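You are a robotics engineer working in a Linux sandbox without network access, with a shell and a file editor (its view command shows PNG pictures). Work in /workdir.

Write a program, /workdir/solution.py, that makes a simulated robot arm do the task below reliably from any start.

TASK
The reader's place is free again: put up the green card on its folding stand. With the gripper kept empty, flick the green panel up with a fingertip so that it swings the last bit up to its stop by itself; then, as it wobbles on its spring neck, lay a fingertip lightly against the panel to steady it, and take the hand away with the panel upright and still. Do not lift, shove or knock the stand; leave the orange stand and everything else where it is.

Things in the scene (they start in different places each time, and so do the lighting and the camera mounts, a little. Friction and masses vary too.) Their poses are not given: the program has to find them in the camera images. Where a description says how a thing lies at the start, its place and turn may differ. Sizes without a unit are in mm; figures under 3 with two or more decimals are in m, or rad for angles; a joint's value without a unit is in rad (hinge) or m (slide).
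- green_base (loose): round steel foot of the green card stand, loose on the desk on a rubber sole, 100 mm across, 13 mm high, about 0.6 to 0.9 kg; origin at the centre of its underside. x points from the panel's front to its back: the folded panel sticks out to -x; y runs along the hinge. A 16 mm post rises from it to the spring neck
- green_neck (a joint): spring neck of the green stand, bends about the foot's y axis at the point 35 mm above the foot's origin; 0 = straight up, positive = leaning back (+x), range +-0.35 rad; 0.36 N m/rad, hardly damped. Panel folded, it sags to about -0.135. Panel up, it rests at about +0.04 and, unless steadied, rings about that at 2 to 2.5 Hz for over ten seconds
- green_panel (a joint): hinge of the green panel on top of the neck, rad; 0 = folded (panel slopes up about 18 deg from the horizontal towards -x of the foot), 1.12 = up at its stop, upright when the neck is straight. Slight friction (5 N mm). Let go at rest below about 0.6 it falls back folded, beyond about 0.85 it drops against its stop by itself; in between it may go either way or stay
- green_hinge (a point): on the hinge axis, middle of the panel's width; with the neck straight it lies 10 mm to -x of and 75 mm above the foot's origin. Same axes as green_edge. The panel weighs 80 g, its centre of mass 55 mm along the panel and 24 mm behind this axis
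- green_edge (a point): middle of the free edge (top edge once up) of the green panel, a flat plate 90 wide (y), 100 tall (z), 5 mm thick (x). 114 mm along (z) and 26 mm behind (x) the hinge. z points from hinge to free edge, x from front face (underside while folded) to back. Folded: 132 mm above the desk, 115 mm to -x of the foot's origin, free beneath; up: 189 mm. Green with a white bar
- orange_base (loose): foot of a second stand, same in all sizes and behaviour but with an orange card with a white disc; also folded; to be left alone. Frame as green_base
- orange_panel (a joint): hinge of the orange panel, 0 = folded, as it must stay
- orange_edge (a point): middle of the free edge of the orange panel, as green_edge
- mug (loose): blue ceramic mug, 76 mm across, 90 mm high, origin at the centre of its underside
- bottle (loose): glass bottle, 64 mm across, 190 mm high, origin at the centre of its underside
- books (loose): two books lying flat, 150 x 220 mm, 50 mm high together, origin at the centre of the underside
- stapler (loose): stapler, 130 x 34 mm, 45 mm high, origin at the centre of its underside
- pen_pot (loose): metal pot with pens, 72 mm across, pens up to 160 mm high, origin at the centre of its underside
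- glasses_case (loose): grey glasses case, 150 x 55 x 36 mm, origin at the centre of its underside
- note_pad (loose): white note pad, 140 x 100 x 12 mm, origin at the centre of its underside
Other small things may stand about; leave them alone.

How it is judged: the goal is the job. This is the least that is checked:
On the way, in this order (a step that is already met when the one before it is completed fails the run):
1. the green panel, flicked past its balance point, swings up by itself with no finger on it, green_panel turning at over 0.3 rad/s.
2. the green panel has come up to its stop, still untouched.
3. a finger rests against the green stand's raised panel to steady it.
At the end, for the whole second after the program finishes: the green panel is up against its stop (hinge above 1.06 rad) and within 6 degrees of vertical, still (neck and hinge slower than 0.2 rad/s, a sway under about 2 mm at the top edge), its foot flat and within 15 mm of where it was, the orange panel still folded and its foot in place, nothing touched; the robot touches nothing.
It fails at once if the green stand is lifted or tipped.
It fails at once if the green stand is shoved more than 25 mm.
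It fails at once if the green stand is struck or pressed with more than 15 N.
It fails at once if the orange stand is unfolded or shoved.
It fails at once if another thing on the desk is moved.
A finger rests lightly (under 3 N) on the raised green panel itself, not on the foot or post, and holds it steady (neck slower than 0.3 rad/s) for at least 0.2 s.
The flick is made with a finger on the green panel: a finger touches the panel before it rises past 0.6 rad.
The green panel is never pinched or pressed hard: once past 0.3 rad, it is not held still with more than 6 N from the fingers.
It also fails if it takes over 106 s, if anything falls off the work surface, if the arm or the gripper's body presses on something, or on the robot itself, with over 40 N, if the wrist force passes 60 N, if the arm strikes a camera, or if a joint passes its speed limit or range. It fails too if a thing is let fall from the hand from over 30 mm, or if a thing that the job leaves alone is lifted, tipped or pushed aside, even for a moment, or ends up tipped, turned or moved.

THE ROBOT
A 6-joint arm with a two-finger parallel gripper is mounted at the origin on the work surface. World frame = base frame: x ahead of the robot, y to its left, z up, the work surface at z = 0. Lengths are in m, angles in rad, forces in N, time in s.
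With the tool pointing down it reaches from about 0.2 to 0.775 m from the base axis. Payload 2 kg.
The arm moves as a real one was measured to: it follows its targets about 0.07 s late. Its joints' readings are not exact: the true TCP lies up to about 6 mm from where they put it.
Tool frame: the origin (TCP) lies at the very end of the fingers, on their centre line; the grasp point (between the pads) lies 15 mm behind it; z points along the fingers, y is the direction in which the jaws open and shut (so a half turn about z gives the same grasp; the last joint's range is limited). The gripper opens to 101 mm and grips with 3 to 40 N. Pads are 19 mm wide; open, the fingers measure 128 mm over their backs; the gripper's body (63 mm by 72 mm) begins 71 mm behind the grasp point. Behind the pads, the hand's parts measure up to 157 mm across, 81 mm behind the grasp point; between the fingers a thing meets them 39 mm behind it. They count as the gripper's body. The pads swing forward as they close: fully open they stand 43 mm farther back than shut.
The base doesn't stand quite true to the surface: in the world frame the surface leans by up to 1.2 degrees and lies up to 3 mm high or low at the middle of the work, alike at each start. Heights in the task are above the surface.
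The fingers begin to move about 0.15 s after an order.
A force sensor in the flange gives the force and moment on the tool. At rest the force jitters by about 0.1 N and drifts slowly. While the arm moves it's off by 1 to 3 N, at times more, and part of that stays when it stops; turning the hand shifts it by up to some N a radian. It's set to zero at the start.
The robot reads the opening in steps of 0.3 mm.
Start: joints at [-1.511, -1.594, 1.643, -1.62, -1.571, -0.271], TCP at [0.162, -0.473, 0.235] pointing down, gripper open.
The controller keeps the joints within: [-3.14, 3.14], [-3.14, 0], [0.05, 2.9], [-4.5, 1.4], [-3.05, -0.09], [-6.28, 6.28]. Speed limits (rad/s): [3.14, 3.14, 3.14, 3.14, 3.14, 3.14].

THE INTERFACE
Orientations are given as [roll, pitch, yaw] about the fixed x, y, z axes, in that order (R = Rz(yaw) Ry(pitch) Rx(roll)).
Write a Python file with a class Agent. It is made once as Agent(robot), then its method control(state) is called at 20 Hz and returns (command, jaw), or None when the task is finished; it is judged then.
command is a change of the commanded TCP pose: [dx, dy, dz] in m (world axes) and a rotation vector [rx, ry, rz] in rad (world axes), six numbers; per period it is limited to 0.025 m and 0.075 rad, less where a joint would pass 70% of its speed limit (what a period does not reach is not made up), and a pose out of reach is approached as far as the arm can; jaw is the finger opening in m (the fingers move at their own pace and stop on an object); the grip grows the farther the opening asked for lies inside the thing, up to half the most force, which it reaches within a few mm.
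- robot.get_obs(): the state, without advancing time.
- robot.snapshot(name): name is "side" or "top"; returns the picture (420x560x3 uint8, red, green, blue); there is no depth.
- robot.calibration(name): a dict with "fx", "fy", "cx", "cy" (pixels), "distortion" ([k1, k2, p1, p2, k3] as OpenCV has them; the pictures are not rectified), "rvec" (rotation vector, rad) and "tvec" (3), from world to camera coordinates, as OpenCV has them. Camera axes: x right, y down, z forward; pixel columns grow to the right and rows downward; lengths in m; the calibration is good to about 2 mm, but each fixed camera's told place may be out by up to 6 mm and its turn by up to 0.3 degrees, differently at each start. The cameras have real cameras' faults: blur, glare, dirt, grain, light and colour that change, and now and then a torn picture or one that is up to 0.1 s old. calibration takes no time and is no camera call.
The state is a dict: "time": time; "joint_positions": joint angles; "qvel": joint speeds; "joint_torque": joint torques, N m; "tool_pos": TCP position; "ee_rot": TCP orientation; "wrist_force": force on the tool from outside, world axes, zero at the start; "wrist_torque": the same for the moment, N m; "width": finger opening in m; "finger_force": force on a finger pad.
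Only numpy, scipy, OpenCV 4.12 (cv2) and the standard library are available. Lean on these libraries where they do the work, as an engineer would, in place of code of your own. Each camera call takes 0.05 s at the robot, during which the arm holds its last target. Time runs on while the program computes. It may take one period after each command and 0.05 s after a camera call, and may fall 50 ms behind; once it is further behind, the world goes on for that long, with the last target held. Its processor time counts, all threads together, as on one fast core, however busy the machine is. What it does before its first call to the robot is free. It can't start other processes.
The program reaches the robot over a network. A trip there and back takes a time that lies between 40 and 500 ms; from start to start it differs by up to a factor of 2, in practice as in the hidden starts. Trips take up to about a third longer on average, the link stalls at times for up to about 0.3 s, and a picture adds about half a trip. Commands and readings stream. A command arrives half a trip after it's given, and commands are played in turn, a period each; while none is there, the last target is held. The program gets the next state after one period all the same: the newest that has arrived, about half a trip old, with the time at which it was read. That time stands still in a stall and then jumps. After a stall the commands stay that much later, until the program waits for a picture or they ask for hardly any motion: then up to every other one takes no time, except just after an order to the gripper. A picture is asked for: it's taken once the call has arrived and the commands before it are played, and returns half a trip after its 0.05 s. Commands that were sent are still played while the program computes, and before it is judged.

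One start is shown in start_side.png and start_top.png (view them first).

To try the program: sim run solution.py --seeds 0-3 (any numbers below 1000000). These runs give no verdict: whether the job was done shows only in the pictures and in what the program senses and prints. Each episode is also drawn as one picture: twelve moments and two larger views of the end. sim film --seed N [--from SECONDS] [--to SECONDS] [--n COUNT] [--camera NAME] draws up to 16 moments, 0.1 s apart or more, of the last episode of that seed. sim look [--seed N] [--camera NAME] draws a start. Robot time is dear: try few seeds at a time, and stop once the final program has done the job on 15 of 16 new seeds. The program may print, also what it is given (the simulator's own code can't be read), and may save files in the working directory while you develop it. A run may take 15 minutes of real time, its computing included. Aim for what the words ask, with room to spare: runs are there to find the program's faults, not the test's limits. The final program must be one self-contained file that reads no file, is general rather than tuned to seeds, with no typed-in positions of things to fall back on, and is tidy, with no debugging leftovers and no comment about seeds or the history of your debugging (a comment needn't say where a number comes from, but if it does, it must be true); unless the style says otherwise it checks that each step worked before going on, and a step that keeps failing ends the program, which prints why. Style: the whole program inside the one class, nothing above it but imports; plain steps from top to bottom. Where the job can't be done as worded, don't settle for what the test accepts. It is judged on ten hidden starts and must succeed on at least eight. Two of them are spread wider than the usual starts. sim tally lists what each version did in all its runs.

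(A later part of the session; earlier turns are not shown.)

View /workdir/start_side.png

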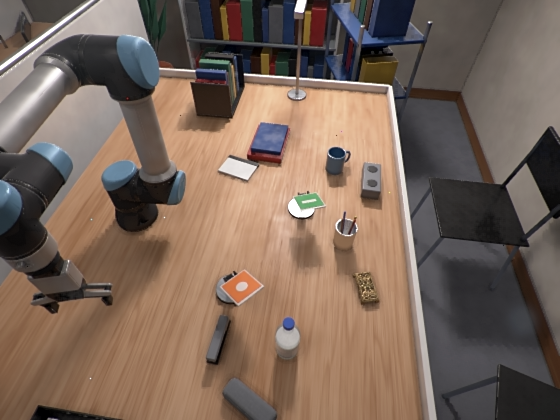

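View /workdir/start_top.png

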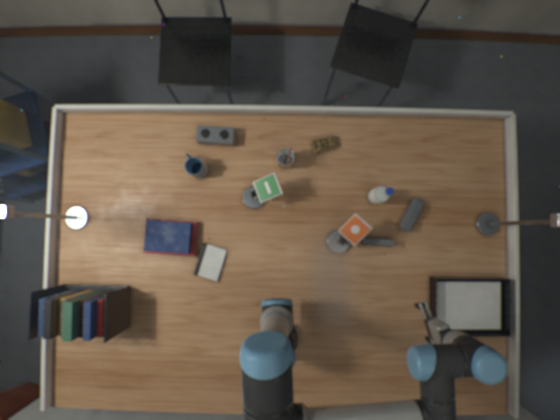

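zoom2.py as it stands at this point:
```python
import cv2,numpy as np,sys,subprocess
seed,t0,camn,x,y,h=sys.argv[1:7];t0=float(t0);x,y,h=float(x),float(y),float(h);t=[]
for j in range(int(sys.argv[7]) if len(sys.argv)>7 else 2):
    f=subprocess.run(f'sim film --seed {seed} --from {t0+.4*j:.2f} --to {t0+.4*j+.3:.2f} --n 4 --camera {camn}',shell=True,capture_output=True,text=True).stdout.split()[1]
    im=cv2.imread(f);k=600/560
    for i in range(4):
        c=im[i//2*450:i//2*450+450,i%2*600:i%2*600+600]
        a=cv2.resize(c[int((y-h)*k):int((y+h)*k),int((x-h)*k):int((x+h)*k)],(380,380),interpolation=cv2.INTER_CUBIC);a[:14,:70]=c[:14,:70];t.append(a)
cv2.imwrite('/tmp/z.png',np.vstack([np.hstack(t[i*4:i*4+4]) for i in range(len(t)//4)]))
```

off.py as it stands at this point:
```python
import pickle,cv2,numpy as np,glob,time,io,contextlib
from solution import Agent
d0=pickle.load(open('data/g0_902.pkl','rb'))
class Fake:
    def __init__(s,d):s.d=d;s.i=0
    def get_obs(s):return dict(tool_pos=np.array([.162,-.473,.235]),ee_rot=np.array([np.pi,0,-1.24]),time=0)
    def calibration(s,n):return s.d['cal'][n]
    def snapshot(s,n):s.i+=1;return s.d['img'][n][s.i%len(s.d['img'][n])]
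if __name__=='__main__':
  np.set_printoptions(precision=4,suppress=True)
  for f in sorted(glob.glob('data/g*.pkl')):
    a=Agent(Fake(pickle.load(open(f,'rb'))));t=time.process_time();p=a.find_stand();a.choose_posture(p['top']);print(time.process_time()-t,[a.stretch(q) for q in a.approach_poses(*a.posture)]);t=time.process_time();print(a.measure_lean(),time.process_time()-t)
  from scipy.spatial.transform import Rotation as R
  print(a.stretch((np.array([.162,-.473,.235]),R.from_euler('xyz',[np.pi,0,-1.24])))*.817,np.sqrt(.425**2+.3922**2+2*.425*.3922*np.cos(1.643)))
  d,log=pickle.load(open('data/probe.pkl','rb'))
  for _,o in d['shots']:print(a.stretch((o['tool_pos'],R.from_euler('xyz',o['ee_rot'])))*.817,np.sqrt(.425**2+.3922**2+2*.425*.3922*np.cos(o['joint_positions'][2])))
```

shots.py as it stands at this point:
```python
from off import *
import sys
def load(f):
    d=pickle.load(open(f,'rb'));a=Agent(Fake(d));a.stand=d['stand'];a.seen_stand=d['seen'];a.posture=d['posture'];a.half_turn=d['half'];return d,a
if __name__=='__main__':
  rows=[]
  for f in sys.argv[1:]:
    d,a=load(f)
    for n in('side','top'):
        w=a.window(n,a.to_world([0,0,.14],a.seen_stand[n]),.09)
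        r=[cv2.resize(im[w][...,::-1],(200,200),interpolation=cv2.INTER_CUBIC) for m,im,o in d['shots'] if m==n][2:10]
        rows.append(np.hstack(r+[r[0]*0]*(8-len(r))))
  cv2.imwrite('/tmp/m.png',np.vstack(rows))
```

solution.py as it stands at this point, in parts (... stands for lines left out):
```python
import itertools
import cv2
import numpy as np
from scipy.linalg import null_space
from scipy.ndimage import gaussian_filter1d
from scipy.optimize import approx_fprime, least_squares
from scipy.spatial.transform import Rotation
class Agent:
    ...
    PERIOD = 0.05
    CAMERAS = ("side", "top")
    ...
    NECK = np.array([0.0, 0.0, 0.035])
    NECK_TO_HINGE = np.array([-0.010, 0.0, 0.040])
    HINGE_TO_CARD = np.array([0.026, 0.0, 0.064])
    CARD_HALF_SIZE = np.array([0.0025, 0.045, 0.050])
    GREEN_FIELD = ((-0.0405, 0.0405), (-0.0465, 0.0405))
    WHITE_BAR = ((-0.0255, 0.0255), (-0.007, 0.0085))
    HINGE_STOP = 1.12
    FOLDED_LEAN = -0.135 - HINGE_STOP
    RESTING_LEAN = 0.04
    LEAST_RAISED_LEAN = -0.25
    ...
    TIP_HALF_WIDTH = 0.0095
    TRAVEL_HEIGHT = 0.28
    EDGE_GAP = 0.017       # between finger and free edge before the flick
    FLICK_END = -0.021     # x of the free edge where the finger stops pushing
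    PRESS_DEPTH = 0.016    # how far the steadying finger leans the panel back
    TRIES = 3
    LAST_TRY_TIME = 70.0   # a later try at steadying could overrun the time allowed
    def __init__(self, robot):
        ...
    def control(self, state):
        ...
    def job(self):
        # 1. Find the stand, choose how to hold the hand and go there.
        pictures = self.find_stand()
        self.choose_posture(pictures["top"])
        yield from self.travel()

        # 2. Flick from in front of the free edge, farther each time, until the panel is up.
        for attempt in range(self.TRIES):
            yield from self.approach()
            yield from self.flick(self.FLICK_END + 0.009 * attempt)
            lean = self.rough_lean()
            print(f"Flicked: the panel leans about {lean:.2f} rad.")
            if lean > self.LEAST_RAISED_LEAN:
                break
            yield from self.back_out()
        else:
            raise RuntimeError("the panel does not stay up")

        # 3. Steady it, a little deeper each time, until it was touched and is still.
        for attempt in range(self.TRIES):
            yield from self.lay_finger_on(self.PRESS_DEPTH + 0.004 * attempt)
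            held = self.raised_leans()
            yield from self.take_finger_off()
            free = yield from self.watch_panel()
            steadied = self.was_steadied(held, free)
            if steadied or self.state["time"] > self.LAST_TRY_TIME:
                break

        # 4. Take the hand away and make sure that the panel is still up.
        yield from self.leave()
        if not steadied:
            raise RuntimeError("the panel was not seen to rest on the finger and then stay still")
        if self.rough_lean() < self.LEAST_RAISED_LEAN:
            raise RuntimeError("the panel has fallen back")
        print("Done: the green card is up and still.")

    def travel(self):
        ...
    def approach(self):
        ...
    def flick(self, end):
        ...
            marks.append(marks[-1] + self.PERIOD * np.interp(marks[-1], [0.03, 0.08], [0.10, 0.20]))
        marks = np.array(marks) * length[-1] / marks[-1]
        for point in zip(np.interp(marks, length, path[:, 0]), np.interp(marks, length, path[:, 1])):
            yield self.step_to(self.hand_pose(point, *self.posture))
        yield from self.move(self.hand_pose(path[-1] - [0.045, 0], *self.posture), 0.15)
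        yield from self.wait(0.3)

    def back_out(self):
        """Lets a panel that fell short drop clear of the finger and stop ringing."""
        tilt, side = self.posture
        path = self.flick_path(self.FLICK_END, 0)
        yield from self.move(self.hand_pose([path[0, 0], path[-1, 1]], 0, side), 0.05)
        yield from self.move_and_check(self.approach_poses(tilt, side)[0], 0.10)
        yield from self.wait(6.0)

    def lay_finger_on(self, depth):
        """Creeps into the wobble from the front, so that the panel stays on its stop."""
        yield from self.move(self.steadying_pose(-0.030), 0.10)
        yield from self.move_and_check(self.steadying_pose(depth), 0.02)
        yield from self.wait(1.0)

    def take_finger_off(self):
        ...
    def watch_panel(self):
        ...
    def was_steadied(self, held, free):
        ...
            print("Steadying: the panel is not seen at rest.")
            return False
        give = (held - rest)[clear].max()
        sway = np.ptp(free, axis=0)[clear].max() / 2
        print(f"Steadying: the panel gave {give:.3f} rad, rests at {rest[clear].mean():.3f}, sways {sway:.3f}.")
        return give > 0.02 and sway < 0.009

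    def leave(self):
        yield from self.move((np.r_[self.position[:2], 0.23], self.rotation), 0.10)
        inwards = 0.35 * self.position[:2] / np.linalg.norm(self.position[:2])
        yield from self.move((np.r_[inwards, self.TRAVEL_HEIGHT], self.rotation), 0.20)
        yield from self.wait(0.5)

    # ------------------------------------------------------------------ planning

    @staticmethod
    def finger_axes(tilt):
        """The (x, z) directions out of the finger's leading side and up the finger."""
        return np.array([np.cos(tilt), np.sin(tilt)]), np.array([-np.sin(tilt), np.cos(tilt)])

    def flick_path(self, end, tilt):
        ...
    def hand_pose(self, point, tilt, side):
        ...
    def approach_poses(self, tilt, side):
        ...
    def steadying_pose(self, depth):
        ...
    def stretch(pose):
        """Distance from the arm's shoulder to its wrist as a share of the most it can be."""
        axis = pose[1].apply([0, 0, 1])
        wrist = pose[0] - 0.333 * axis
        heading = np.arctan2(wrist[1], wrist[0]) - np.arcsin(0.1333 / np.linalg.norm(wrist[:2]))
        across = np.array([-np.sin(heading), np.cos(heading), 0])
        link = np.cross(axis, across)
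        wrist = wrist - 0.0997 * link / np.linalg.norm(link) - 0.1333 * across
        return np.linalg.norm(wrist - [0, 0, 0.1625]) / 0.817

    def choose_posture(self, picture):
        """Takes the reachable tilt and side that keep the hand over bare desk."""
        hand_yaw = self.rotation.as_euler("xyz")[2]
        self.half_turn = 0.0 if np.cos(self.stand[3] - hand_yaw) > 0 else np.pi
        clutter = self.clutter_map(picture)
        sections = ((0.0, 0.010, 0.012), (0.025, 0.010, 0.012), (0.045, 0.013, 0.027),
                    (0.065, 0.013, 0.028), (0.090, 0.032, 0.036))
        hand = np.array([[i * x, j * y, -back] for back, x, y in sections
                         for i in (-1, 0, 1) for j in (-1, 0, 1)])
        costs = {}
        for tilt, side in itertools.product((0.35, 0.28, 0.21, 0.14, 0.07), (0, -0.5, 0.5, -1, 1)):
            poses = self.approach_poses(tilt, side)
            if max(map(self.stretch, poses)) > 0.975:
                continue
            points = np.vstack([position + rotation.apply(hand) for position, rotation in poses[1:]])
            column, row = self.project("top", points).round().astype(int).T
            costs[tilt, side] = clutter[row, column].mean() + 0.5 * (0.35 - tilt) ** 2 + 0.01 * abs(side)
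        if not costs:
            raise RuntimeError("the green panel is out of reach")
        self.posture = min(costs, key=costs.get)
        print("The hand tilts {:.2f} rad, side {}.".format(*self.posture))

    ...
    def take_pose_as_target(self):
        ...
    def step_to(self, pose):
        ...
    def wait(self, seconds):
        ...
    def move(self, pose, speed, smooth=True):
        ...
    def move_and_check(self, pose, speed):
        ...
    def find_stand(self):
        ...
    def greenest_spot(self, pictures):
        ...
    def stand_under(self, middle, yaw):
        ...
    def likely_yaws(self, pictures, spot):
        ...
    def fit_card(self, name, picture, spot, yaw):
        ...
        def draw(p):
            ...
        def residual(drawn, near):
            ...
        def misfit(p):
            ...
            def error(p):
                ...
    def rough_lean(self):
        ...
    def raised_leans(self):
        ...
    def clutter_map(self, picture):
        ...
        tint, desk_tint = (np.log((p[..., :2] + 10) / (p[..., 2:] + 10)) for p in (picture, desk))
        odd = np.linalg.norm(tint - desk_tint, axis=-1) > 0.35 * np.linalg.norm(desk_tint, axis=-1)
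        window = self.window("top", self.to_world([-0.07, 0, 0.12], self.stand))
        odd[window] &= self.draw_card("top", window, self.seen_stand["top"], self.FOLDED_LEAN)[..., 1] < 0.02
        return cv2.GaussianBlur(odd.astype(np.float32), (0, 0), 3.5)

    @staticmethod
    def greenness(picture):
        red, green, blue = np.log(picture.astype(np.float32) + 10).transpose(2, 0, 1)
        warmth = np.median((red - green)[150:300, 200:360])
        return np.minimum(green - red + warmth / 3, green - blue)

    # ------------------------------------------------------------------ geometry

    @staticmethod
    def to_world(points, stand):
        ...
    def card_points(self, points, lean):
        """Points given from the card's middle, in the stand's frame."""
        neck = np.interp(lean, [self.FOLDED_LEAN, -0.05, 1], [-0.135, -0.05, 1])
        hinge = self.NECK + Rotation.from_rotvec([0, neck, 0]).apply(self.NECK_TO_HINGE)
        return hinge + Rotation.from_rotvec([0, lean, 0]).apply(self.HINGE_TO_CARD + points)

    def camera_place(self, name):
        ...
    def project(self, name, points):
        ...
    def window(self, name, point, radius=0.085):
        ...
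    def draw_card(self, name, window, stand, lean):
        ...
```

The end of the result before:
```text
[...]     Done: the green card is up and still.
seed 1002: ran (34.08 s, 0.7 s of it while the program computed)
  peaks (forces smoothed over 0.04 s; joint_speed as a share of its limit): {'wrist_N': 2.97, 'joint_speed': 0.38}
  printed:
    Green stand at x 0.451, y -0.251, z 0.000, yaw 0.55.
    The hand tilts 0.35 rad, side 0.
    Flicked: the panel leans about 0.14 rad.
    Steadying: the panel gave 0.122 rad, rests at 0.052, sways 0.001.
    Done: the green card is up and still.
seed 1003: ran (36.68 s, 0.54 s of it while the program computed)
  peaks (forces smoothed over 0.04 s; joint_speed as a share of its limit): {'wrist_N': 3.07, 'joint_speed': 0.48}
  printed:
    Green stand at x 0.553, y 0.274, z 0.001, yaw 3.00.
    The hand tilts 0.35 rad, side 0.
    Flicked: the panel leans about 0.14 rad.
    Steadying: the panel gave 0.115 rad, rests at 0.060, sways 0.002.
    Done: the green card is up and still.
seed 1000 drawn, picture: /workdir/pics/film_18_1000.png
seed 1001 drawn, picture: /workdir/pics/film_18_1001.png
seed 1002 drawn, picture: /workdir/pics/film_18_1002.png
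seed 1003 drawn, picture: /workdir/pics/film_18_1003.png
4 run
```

```bash
cd /workdir; sim tally solution.py | tail -5; cat > ends.py <<'E'
import cv2,numpy as np,glob,sys
rows=[]
for s in sys.argv[1:]:
    im=cv2.imread(sorted(glob.glob(f'pics/film_*_{s}.png'),key=lambda f:int(f.split('_')[1]))[-1])
    a=cv2.resize(im[:225,:300],(600,450),interpolation=cv2.INTER_CUBIC)[110:420,170:450];b=im[675:,600:][110:420,170:450];c=im[675:,:600][110:420,170:410]
    a=a.copy();cv2.putText(a,s,(3,20),0,.7,(255,0,0),2);rows.append(np.hstack([a,b,c]))
cv2.imwrite('/tmp/m.png',np.vstack([np.hstack(rows[i:i+2]) for i in range(0,len(rows),2)]))
E
python3 ends.py 1000 1001 1002 1003; python3 zoom2.py 1003 10.0 side 300 140 38 5
```

View /tmp/m.png

View /tmp/z.png

```text
version 2, probe.py: 1 runs, on seeds 58; peak wrist force 3 N, highest fall 0 mm, largest shift of a thing to be left alone 0 mm
version 3, dev.py: 7 runs, on seeds 0-1,5,31,57-58,67; peak wrist force 4 N, highest fall 0 mm, largest shift of a thing to be left alone 0 mm
version 4, dev.py: 2 runs, on seeds 57,146; peak wrist force 8 N, highest fall 0 mm, largest shift of a thing to be left alone 4 mm
version 5, dev.py: 2 runs, on seeds 57,146; peak wrist force 4 N, highest fall 0 mm, largest shift of a thing to be left alone 0 mm
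version 6, solution.py as it stands: 4 runs, on seeds 1000-1003; peak wrist force 4 N, highest fall 0 mm, largest shift of a thing to be left alone 0 mm
```

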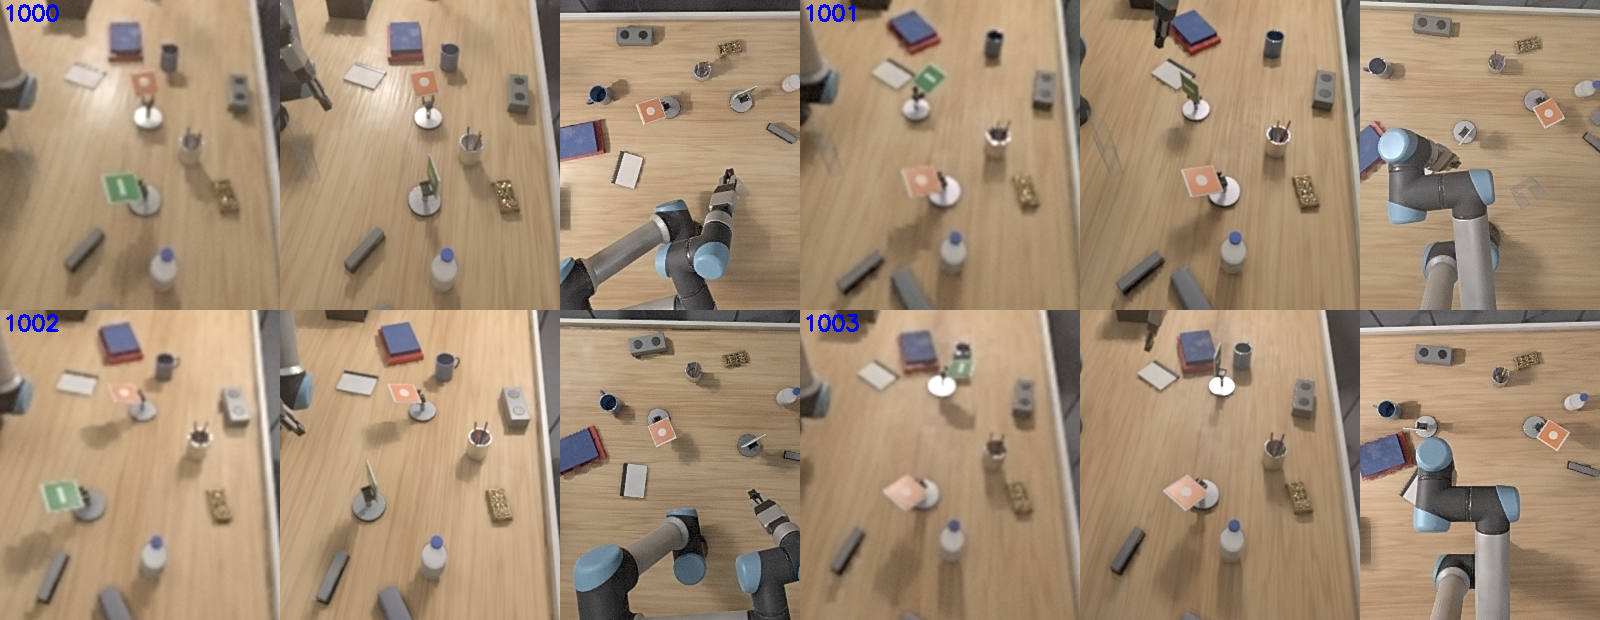

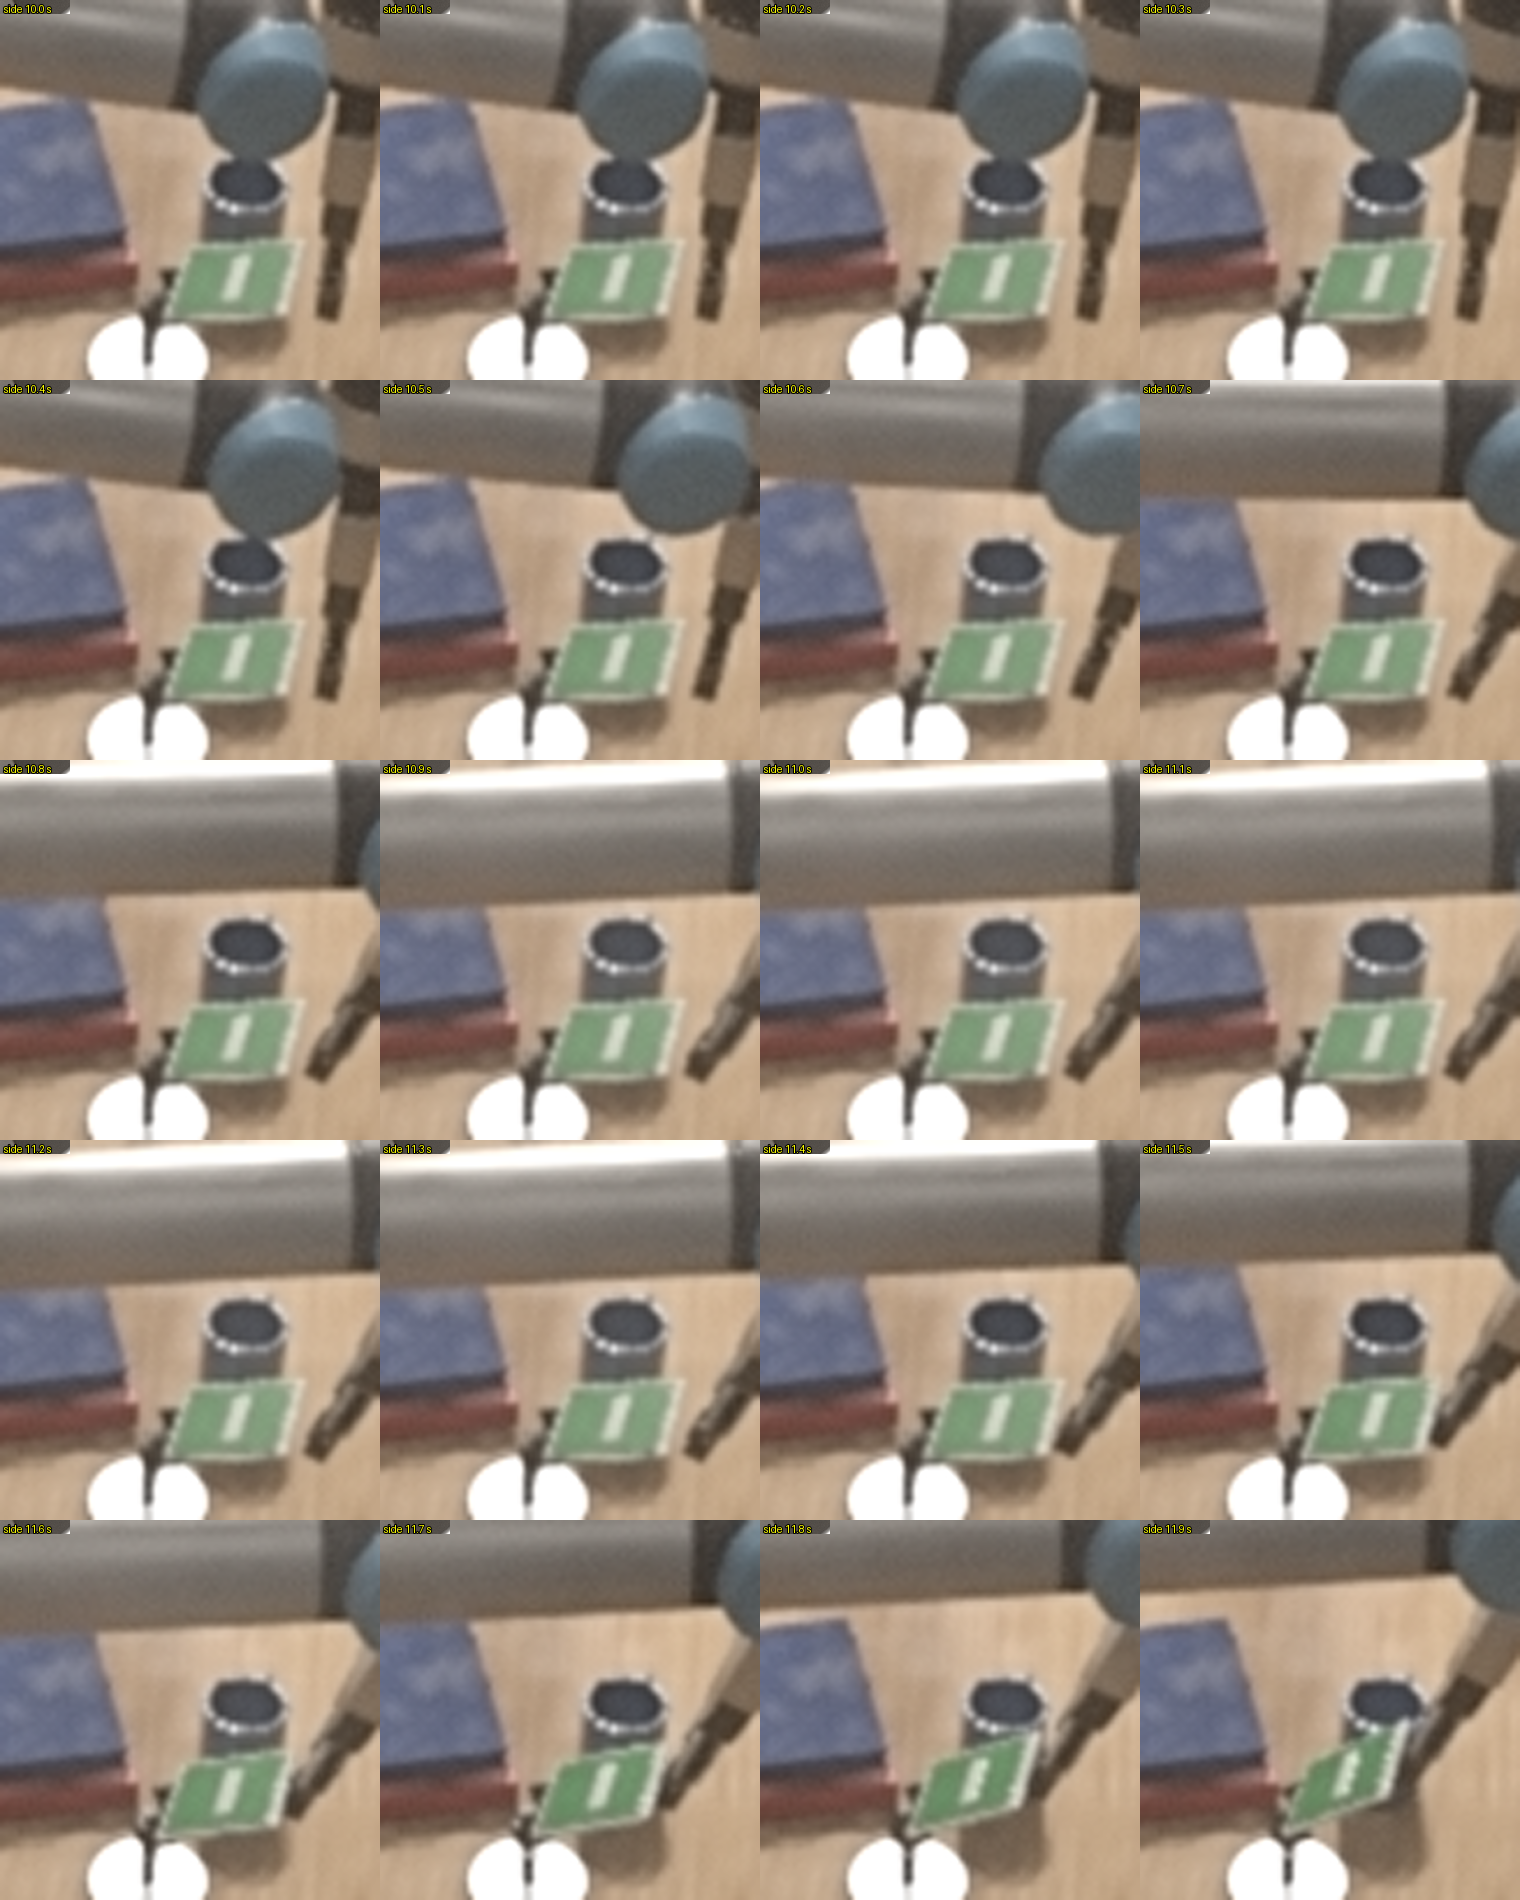

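```bash
cd /workdir; python3 - <<'E'
from shots import *
from scipy.spatial.transform import Rotation as R
rows=[]
for f in sorted(glob.glob('rec/r0[78]*')):
    d,a=load(f);r=[]
    for n in('side','top'):
        w=a.window(n,a.to_world([-.09,0,.07],a.seen_stand[n]),.14);S=[im for m,im,o in d['shots'] if m==n]
        A,B=[cv2.resize(cv2.cvtColor(im[w],cv2.COLOR_RGB2GRAY),(380,380),interpolation=cv2.INTER_CUBIC).astype(float) for im in(S[0],S[-1])]
        B*=np.median(A)/np.median(B);r+=[np.dstack([A,A,B]).clip(0,255).astype(np.uint8),cv2.resize(S[-1][w][...,::-1],(380,380),interpolation=cv2.INTER_CUBIC)]
    rows.append(np.hstack(r))
    F=np.array([s['wrist_force'] for s in d['log']]);i=np.linalg.norm(F[5:]-F[:-5],axis=1).argsort()[::-1][:6]+5
    for k in sorted(i):st=d['log'][k];print(f,round(st['time'],2),(R.from_euler('z',-a.stand[3]).apply(st['tool_pos']-a.stand[:3])*1000).round(),(F[k]-F[k-5]).round(1))
cv2.imwrite('/tmp/m.png',np.vstack(rows))
E
python3 zoom2.py 1003 11.9 side 300 140 38 2
```

View /tmp/m.png

View /tmp/z.png

```text
rec/r07_26818.pkl 16.46 [-122.   22.  102.] [ 3.2 -3.6  5.1]
rec/r07_26818.pkl 16.72 [-107.   22.  121.] [-1.4  1.7 -7. ]
rec/r07_26818.pkl 16.77 [-104.   22.  125.] [-1.6  2.3 -7.3]
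rec/r07_26818.pkl 17.42 [-82.  22. 164.] [ 3.3 -5.7 -0.5]
rec/r07_26818.pkl 22.39 [-105.   22.  122.] [-1.5  1.1 -7.6]
rec/r07_26818.pkl 22.43 [-102.   22.  126.] [-1.7  0.3 -6.9]
rec/r08_27688.pkl 19.49 [-123.  -22.  101.] [-3.9  5.   6.5]
rec/r08_27688.pkl 19.72 [-109.  -22.  117.] [ 3.3 -3.6 -8.4]
rec/r08_27688.pkl 25.73 [-125.  -22.  100.] [-2.8  1.5  5.1]
rec/r08_27688.pkl 25.78 [-122.  -21.  102.] [-4.3  4.5  4.9]
rec/r08_27688.pkl 25.97 [-111.  -22.  114.] [ 1.7  0.2 -7.9]
rec/r08_27688.pkl 26.02 [-108.  -22.  118.] [ 2.9 -2.6 -7. ]
```

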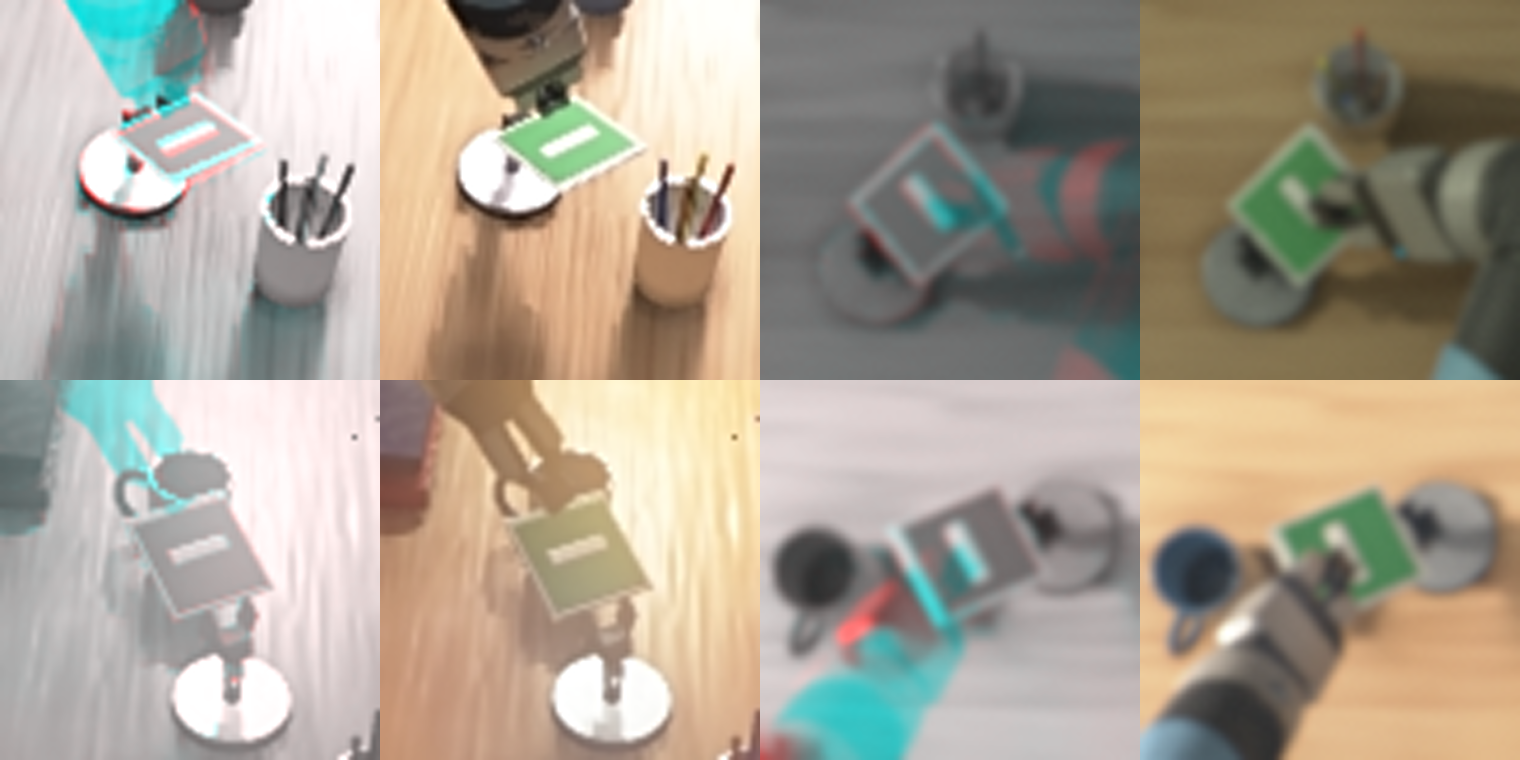

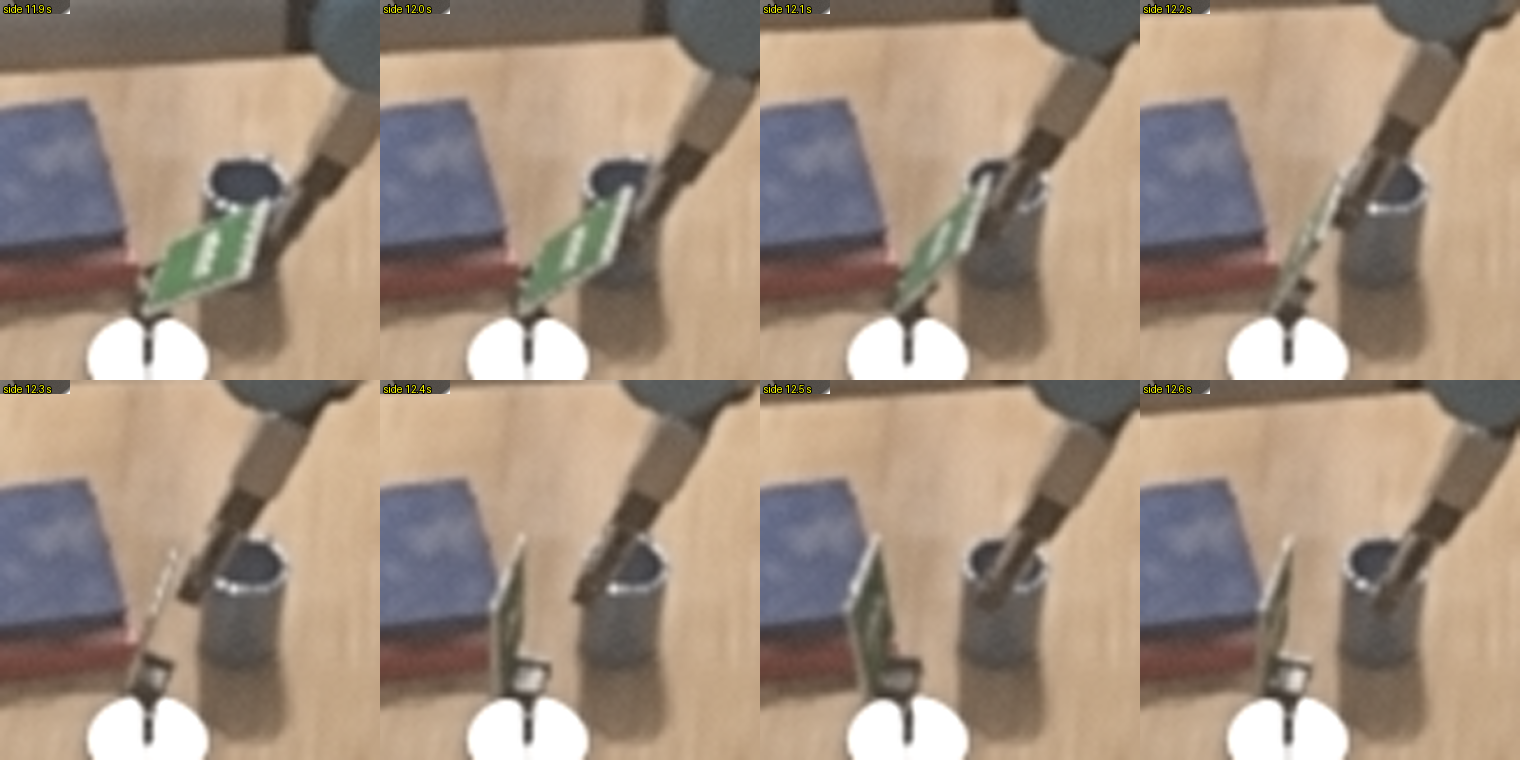

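```bash
cd /workdir; python3 - <<'E'
s=open('solution.py').read()
def rep(a,b):
    global s
    assert s.count(a)==1,a
    s=s.replace(a,b)
def between(a,b,new):
    global s
    i=s.index(a);j=s.index(b,i);s=s[:i]+new+s[j:]
between("    def back_out(self)","    def lay_finger_on","")
rep("            yield from self.back_out()\n","            yield from self.withdraw()\n            yield from self.wait(6.0)  # a panel that fell back has to stop ringing\n")
between("    def leave(self)","    # ------------------------------------------------------------------ planning",'''    def withdraw(self):
        """Backs away from the panel, up to where the approach begins."""
        yield from self.move_and_check(self.approach_poses(*self.posture)[0], 0.06)

''')
rep("self.leave()","self.withdraw()")
rep("            if max(map(self.stretch, poses)) > 0.975:\n","            if not all(0.28 < self.stretch(pose) < 0.975 for pose in poses):\n")
rep("        sections = ((0.0,","        # The shut hand's cross-sections: distance behind the TCP, half sizes in x and y.\n        sections = ((0.0,")
rep("""        axis = pose[1].apply([0, 0, 1])
""","""        # The lengths are those of a UR5e, with the gripper added to the last link.
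        axis = pose[1].apply([0, 0, 1])
""")
rep("""    def greenness(picture):
""",'''    def greenness(picture):
        """By how much green outweighs red and blue, allowing for a warm cast of the desk."""
''')
rep('''        """Points given from the card's middle, in the stand's frame."""
''','''        """Where points given from the card's middle lie in the stand's frame.

        The neck sags under a panel that is down and carries the whole lean of a raised one.
        """
''')
open('solution.py','w').write(s)
E
python3 - <<'E'
from off import *
a=Agent(Fake(d0));pic=d0['img']['top'][0].astype(np.float32)*0+np.array([200,150,100],np.float32)
for r in (.36,.42,.5,.62,.66,.7,.75,.79):
    o=[]
    for yaw in np.arange(0,6.2,np.pi/4):
        a.stand=np.array([r,0,0,yaw]);a.seen_stand={'top':a.stand}
        try:
            with contextlib.redirect_stdout(io.StringIO()):a.choose_posture(pic)
            o.append(a.posture)
        except RuntimeError:o.append(None)
    print(r,o)
E
sim run solution.py --seeds 2000-2003; sim run solution.py --seeds 2004-2007; python3 ends.py $(seq 2000 2007)
```

View /tmp/m.png

```text
0.36 [(0.28, 0), (0.35, 0), (0.35, 0), (0.35, 0), (0.35, 0), (0.35, 0), (0.35, 0), (0.35, 0)]
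0.42 [(0.28, 0), (0.35, 0), (0.35, 0), (0.35, 0), (0.35, 0), (0.35, 0), (0.35, 0), (0.35, 0)]
0.5 [(0.35, 0), (0.35, 0), (0.35, 0), (0.35, 0), (0.35, 0), (0.35, 0), (0.35, 0), (0.35, 0)]
0.62 [(0.35, 0), (0.35, 0), (0.35, 0), (0.35, 0), (0.28, 0), (0.35, 0), (0.35, 0), (0.35, 0)]
0.66 [(0.35, 0), (0.35, 0), (0.35, 0), (0.28, 0), (0.14, 0), (0.35, 0), (0.35, 0), (0.35, 0)]
0.7 [(0.35, 0), (0.35, 0), (0.35, 0), (0.35, 0.5), None, (0.35, -0.5), (0.35, 0), (0.35, 0)]
0.75 [(0.35, 0), (0.35, 0), (0.35, 0), (0.35, 1), None, (0.35, -1), (0.35, 0), (0.35, 0)]
0.79 [(0.35, 0), (0.35, 0), (0.35, 0.5), (0.21, 1), None, (0.21, -1), (0.35, -0.5), (0.35, 0)]
seed 2000: ran (38.15 s, 0.65 s of it while the program computed)
  peaks (forces smoothed over 0.04 s; joint_speed as a share of its limit): {'wrist_N': 3.38, 'joint_speed': 0.38}
  printed:
    Green stand at x 0.582, y -0.124, z -0.000, yaw -0.37.
    The hand tilts 0.35 rad, side 0.
    Flicked: the panel leans about 0.02 rad.
    Steadying: the panel gave 0.128 rad, rests at 0.040, sways 0.002.
    Done: the green card is up and still.
seed 2001: ran (38.55 s, 0.64 s of it while the program computed)
  peaks (forces smoothed over 0.04 s; joint_speed as a share of its limit): {'wrist_N': 3.31, 'joint_speed': 0.53}
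  printed:
    Green stand at x 0.535, y -0.201, z 0.000, yaw -2.41.
    The hand tilts 0.35 rad, side 0.
    Flicked: the panel leans about 0.24 rad.
    Steadying: the panel gave 0.073 rad, rests at 0.044, sways 0.001.
    Done: the green card is up and still.
seed 2002: ran (35.89 s, 0.68 s of it while the program computed)
  peaks (forces smoothed over 0.04 s; joint_speed as a share of its limit): {'wrist_N': 3.38, 'joint_speed': 0.41}
  printed:
    Green stand at x 0.565, y -0.147, z -0.001, yaw 2.22.
    The hand tilts 0.35 rad, side 0.
    Flicked: the panel leans about 0.07 rad.
    Steadying: the panel gave 0.130 rad, rests at 0.059, sways 0.001.
    Done: the green card is up and still.
seed 2003: ran (38.6 s, 0.72 s of it while the program computed)
  peaks (forces smoothed over 0.04 s; joint_speed as a share of its limit): {'wrist_N': 3.38, 'joint_speed': 0.48}
  printed:
    Green stand at x 0.531, y -0.270, z -0.001, yaw 2.45.
    The hand tilts 0.28 rad, side -1.
    Flicked: the panel leans about -0.01 rad.
    Steadying: the panel gave 0.122 rad, rests at 0.056, sways 0.001.
    Done: the green card is up and still.
seed 2000 drawn, picture: /workdir/pics/film_22_2000.png
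seed 2001 drawn, picture: /workdir/pics/film_22_2001.png
seed 2002 drawn, picture: /workdir/pics/film_22_2002.png
seed 2003 drawn, picture: /workdir/pics/film_22_2003.png
4 run
seed 2004: ran (35.92 s, 0.64 s of it while the program computed)
  peaks (forces smoothed over 0.04 s; joint_speed as a share of its limit): {'wrist_N': 3.38, 'joint_speed': 0.35}
  printed:
    Green stand at x 0.568, y -0.148, z 0.000, yaw -1.37.
    The hand tilts 0.35 rad, side 1.
    Flicked: the panel leans about 0.09 rad.
    Steadying: the panel gave 0.124 rad, rests at 0.040, sways 0.002.
    Done: the green card is up and still.
seed 2005: ran (37.4 s, 0.67 s of it while the program computed)
  peaks (forces smoothed over 0.04 s; joint_speed as a share of its limit): {'wrist_N': 3.36, 'joint_speed': 0.42}
  printed:
    Green stand at x 0.616, y 0.131, z 0.000, yaw 2.56.
    The hand tilts 0.35 rad, side 1.
    Flicked: the panel leans about 0.14 rad.
    Steadying: the panel gave 0.143 rad, rests at 0.055, sways 0.001.
    Done: the green card is up and still.
seed 2006: ran (39.49 s, 0.54 s of it while the program computed)
  peaks (forces smoothed over 0.04 s; joint_speed as a share of its limit): {'wrist_N': 3.32, 'joint_speed': 0.49}
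  printed:
    Green stand at x 0.522, y 0.152, z -0.001, yaw -2.19.
    The hand tilts 0.35 rad, side 0.
    Flicked: the panel leans about 0.02 rad.
    Steadying: the panel gave 0.092 rad, rests at 0.026, sways 0.007.
    Done: the green card is up and still.
seed 2007: ran (36.03 s, 0.68 s of it while the program computed)
  peaks (forces smoothed over 0.04 s; joint_speed as a share of its limit): {'wrist_N': 3.0, 'joint_speed': 0.22}
  printed:
    Green stand at x 0.469, y -0.287, z -0.001, yaw -0.29.
    The hand tilts 0.35 rad, side 0.
    Flicked: the panel leans about 0.22 rad.
    Steadying: the panel gave 0.148 rad, rests at 0.043, sways 0.001.
    Done: the green card is up and still.
seed 2004 drawn, picture: /workdir/pics/film_26_2004.png
seed 2005 drawn, picture: /workdir/pics/film_26_2005.png
seed 2006 drawn, picture: /workdir/pics/film_26_2006.png
seed 2007 drawn, picture: /workdir/pics/film_26_2007.png
4 run
/workdir/solution.py:216: RuntimeWarning: invalid value encountered in arcsin
  heading = np.arctan2(wrist[1], wrist[0]) - np.arcsin(0.1333 / np.linalg.norm(wrist[:2]))
```

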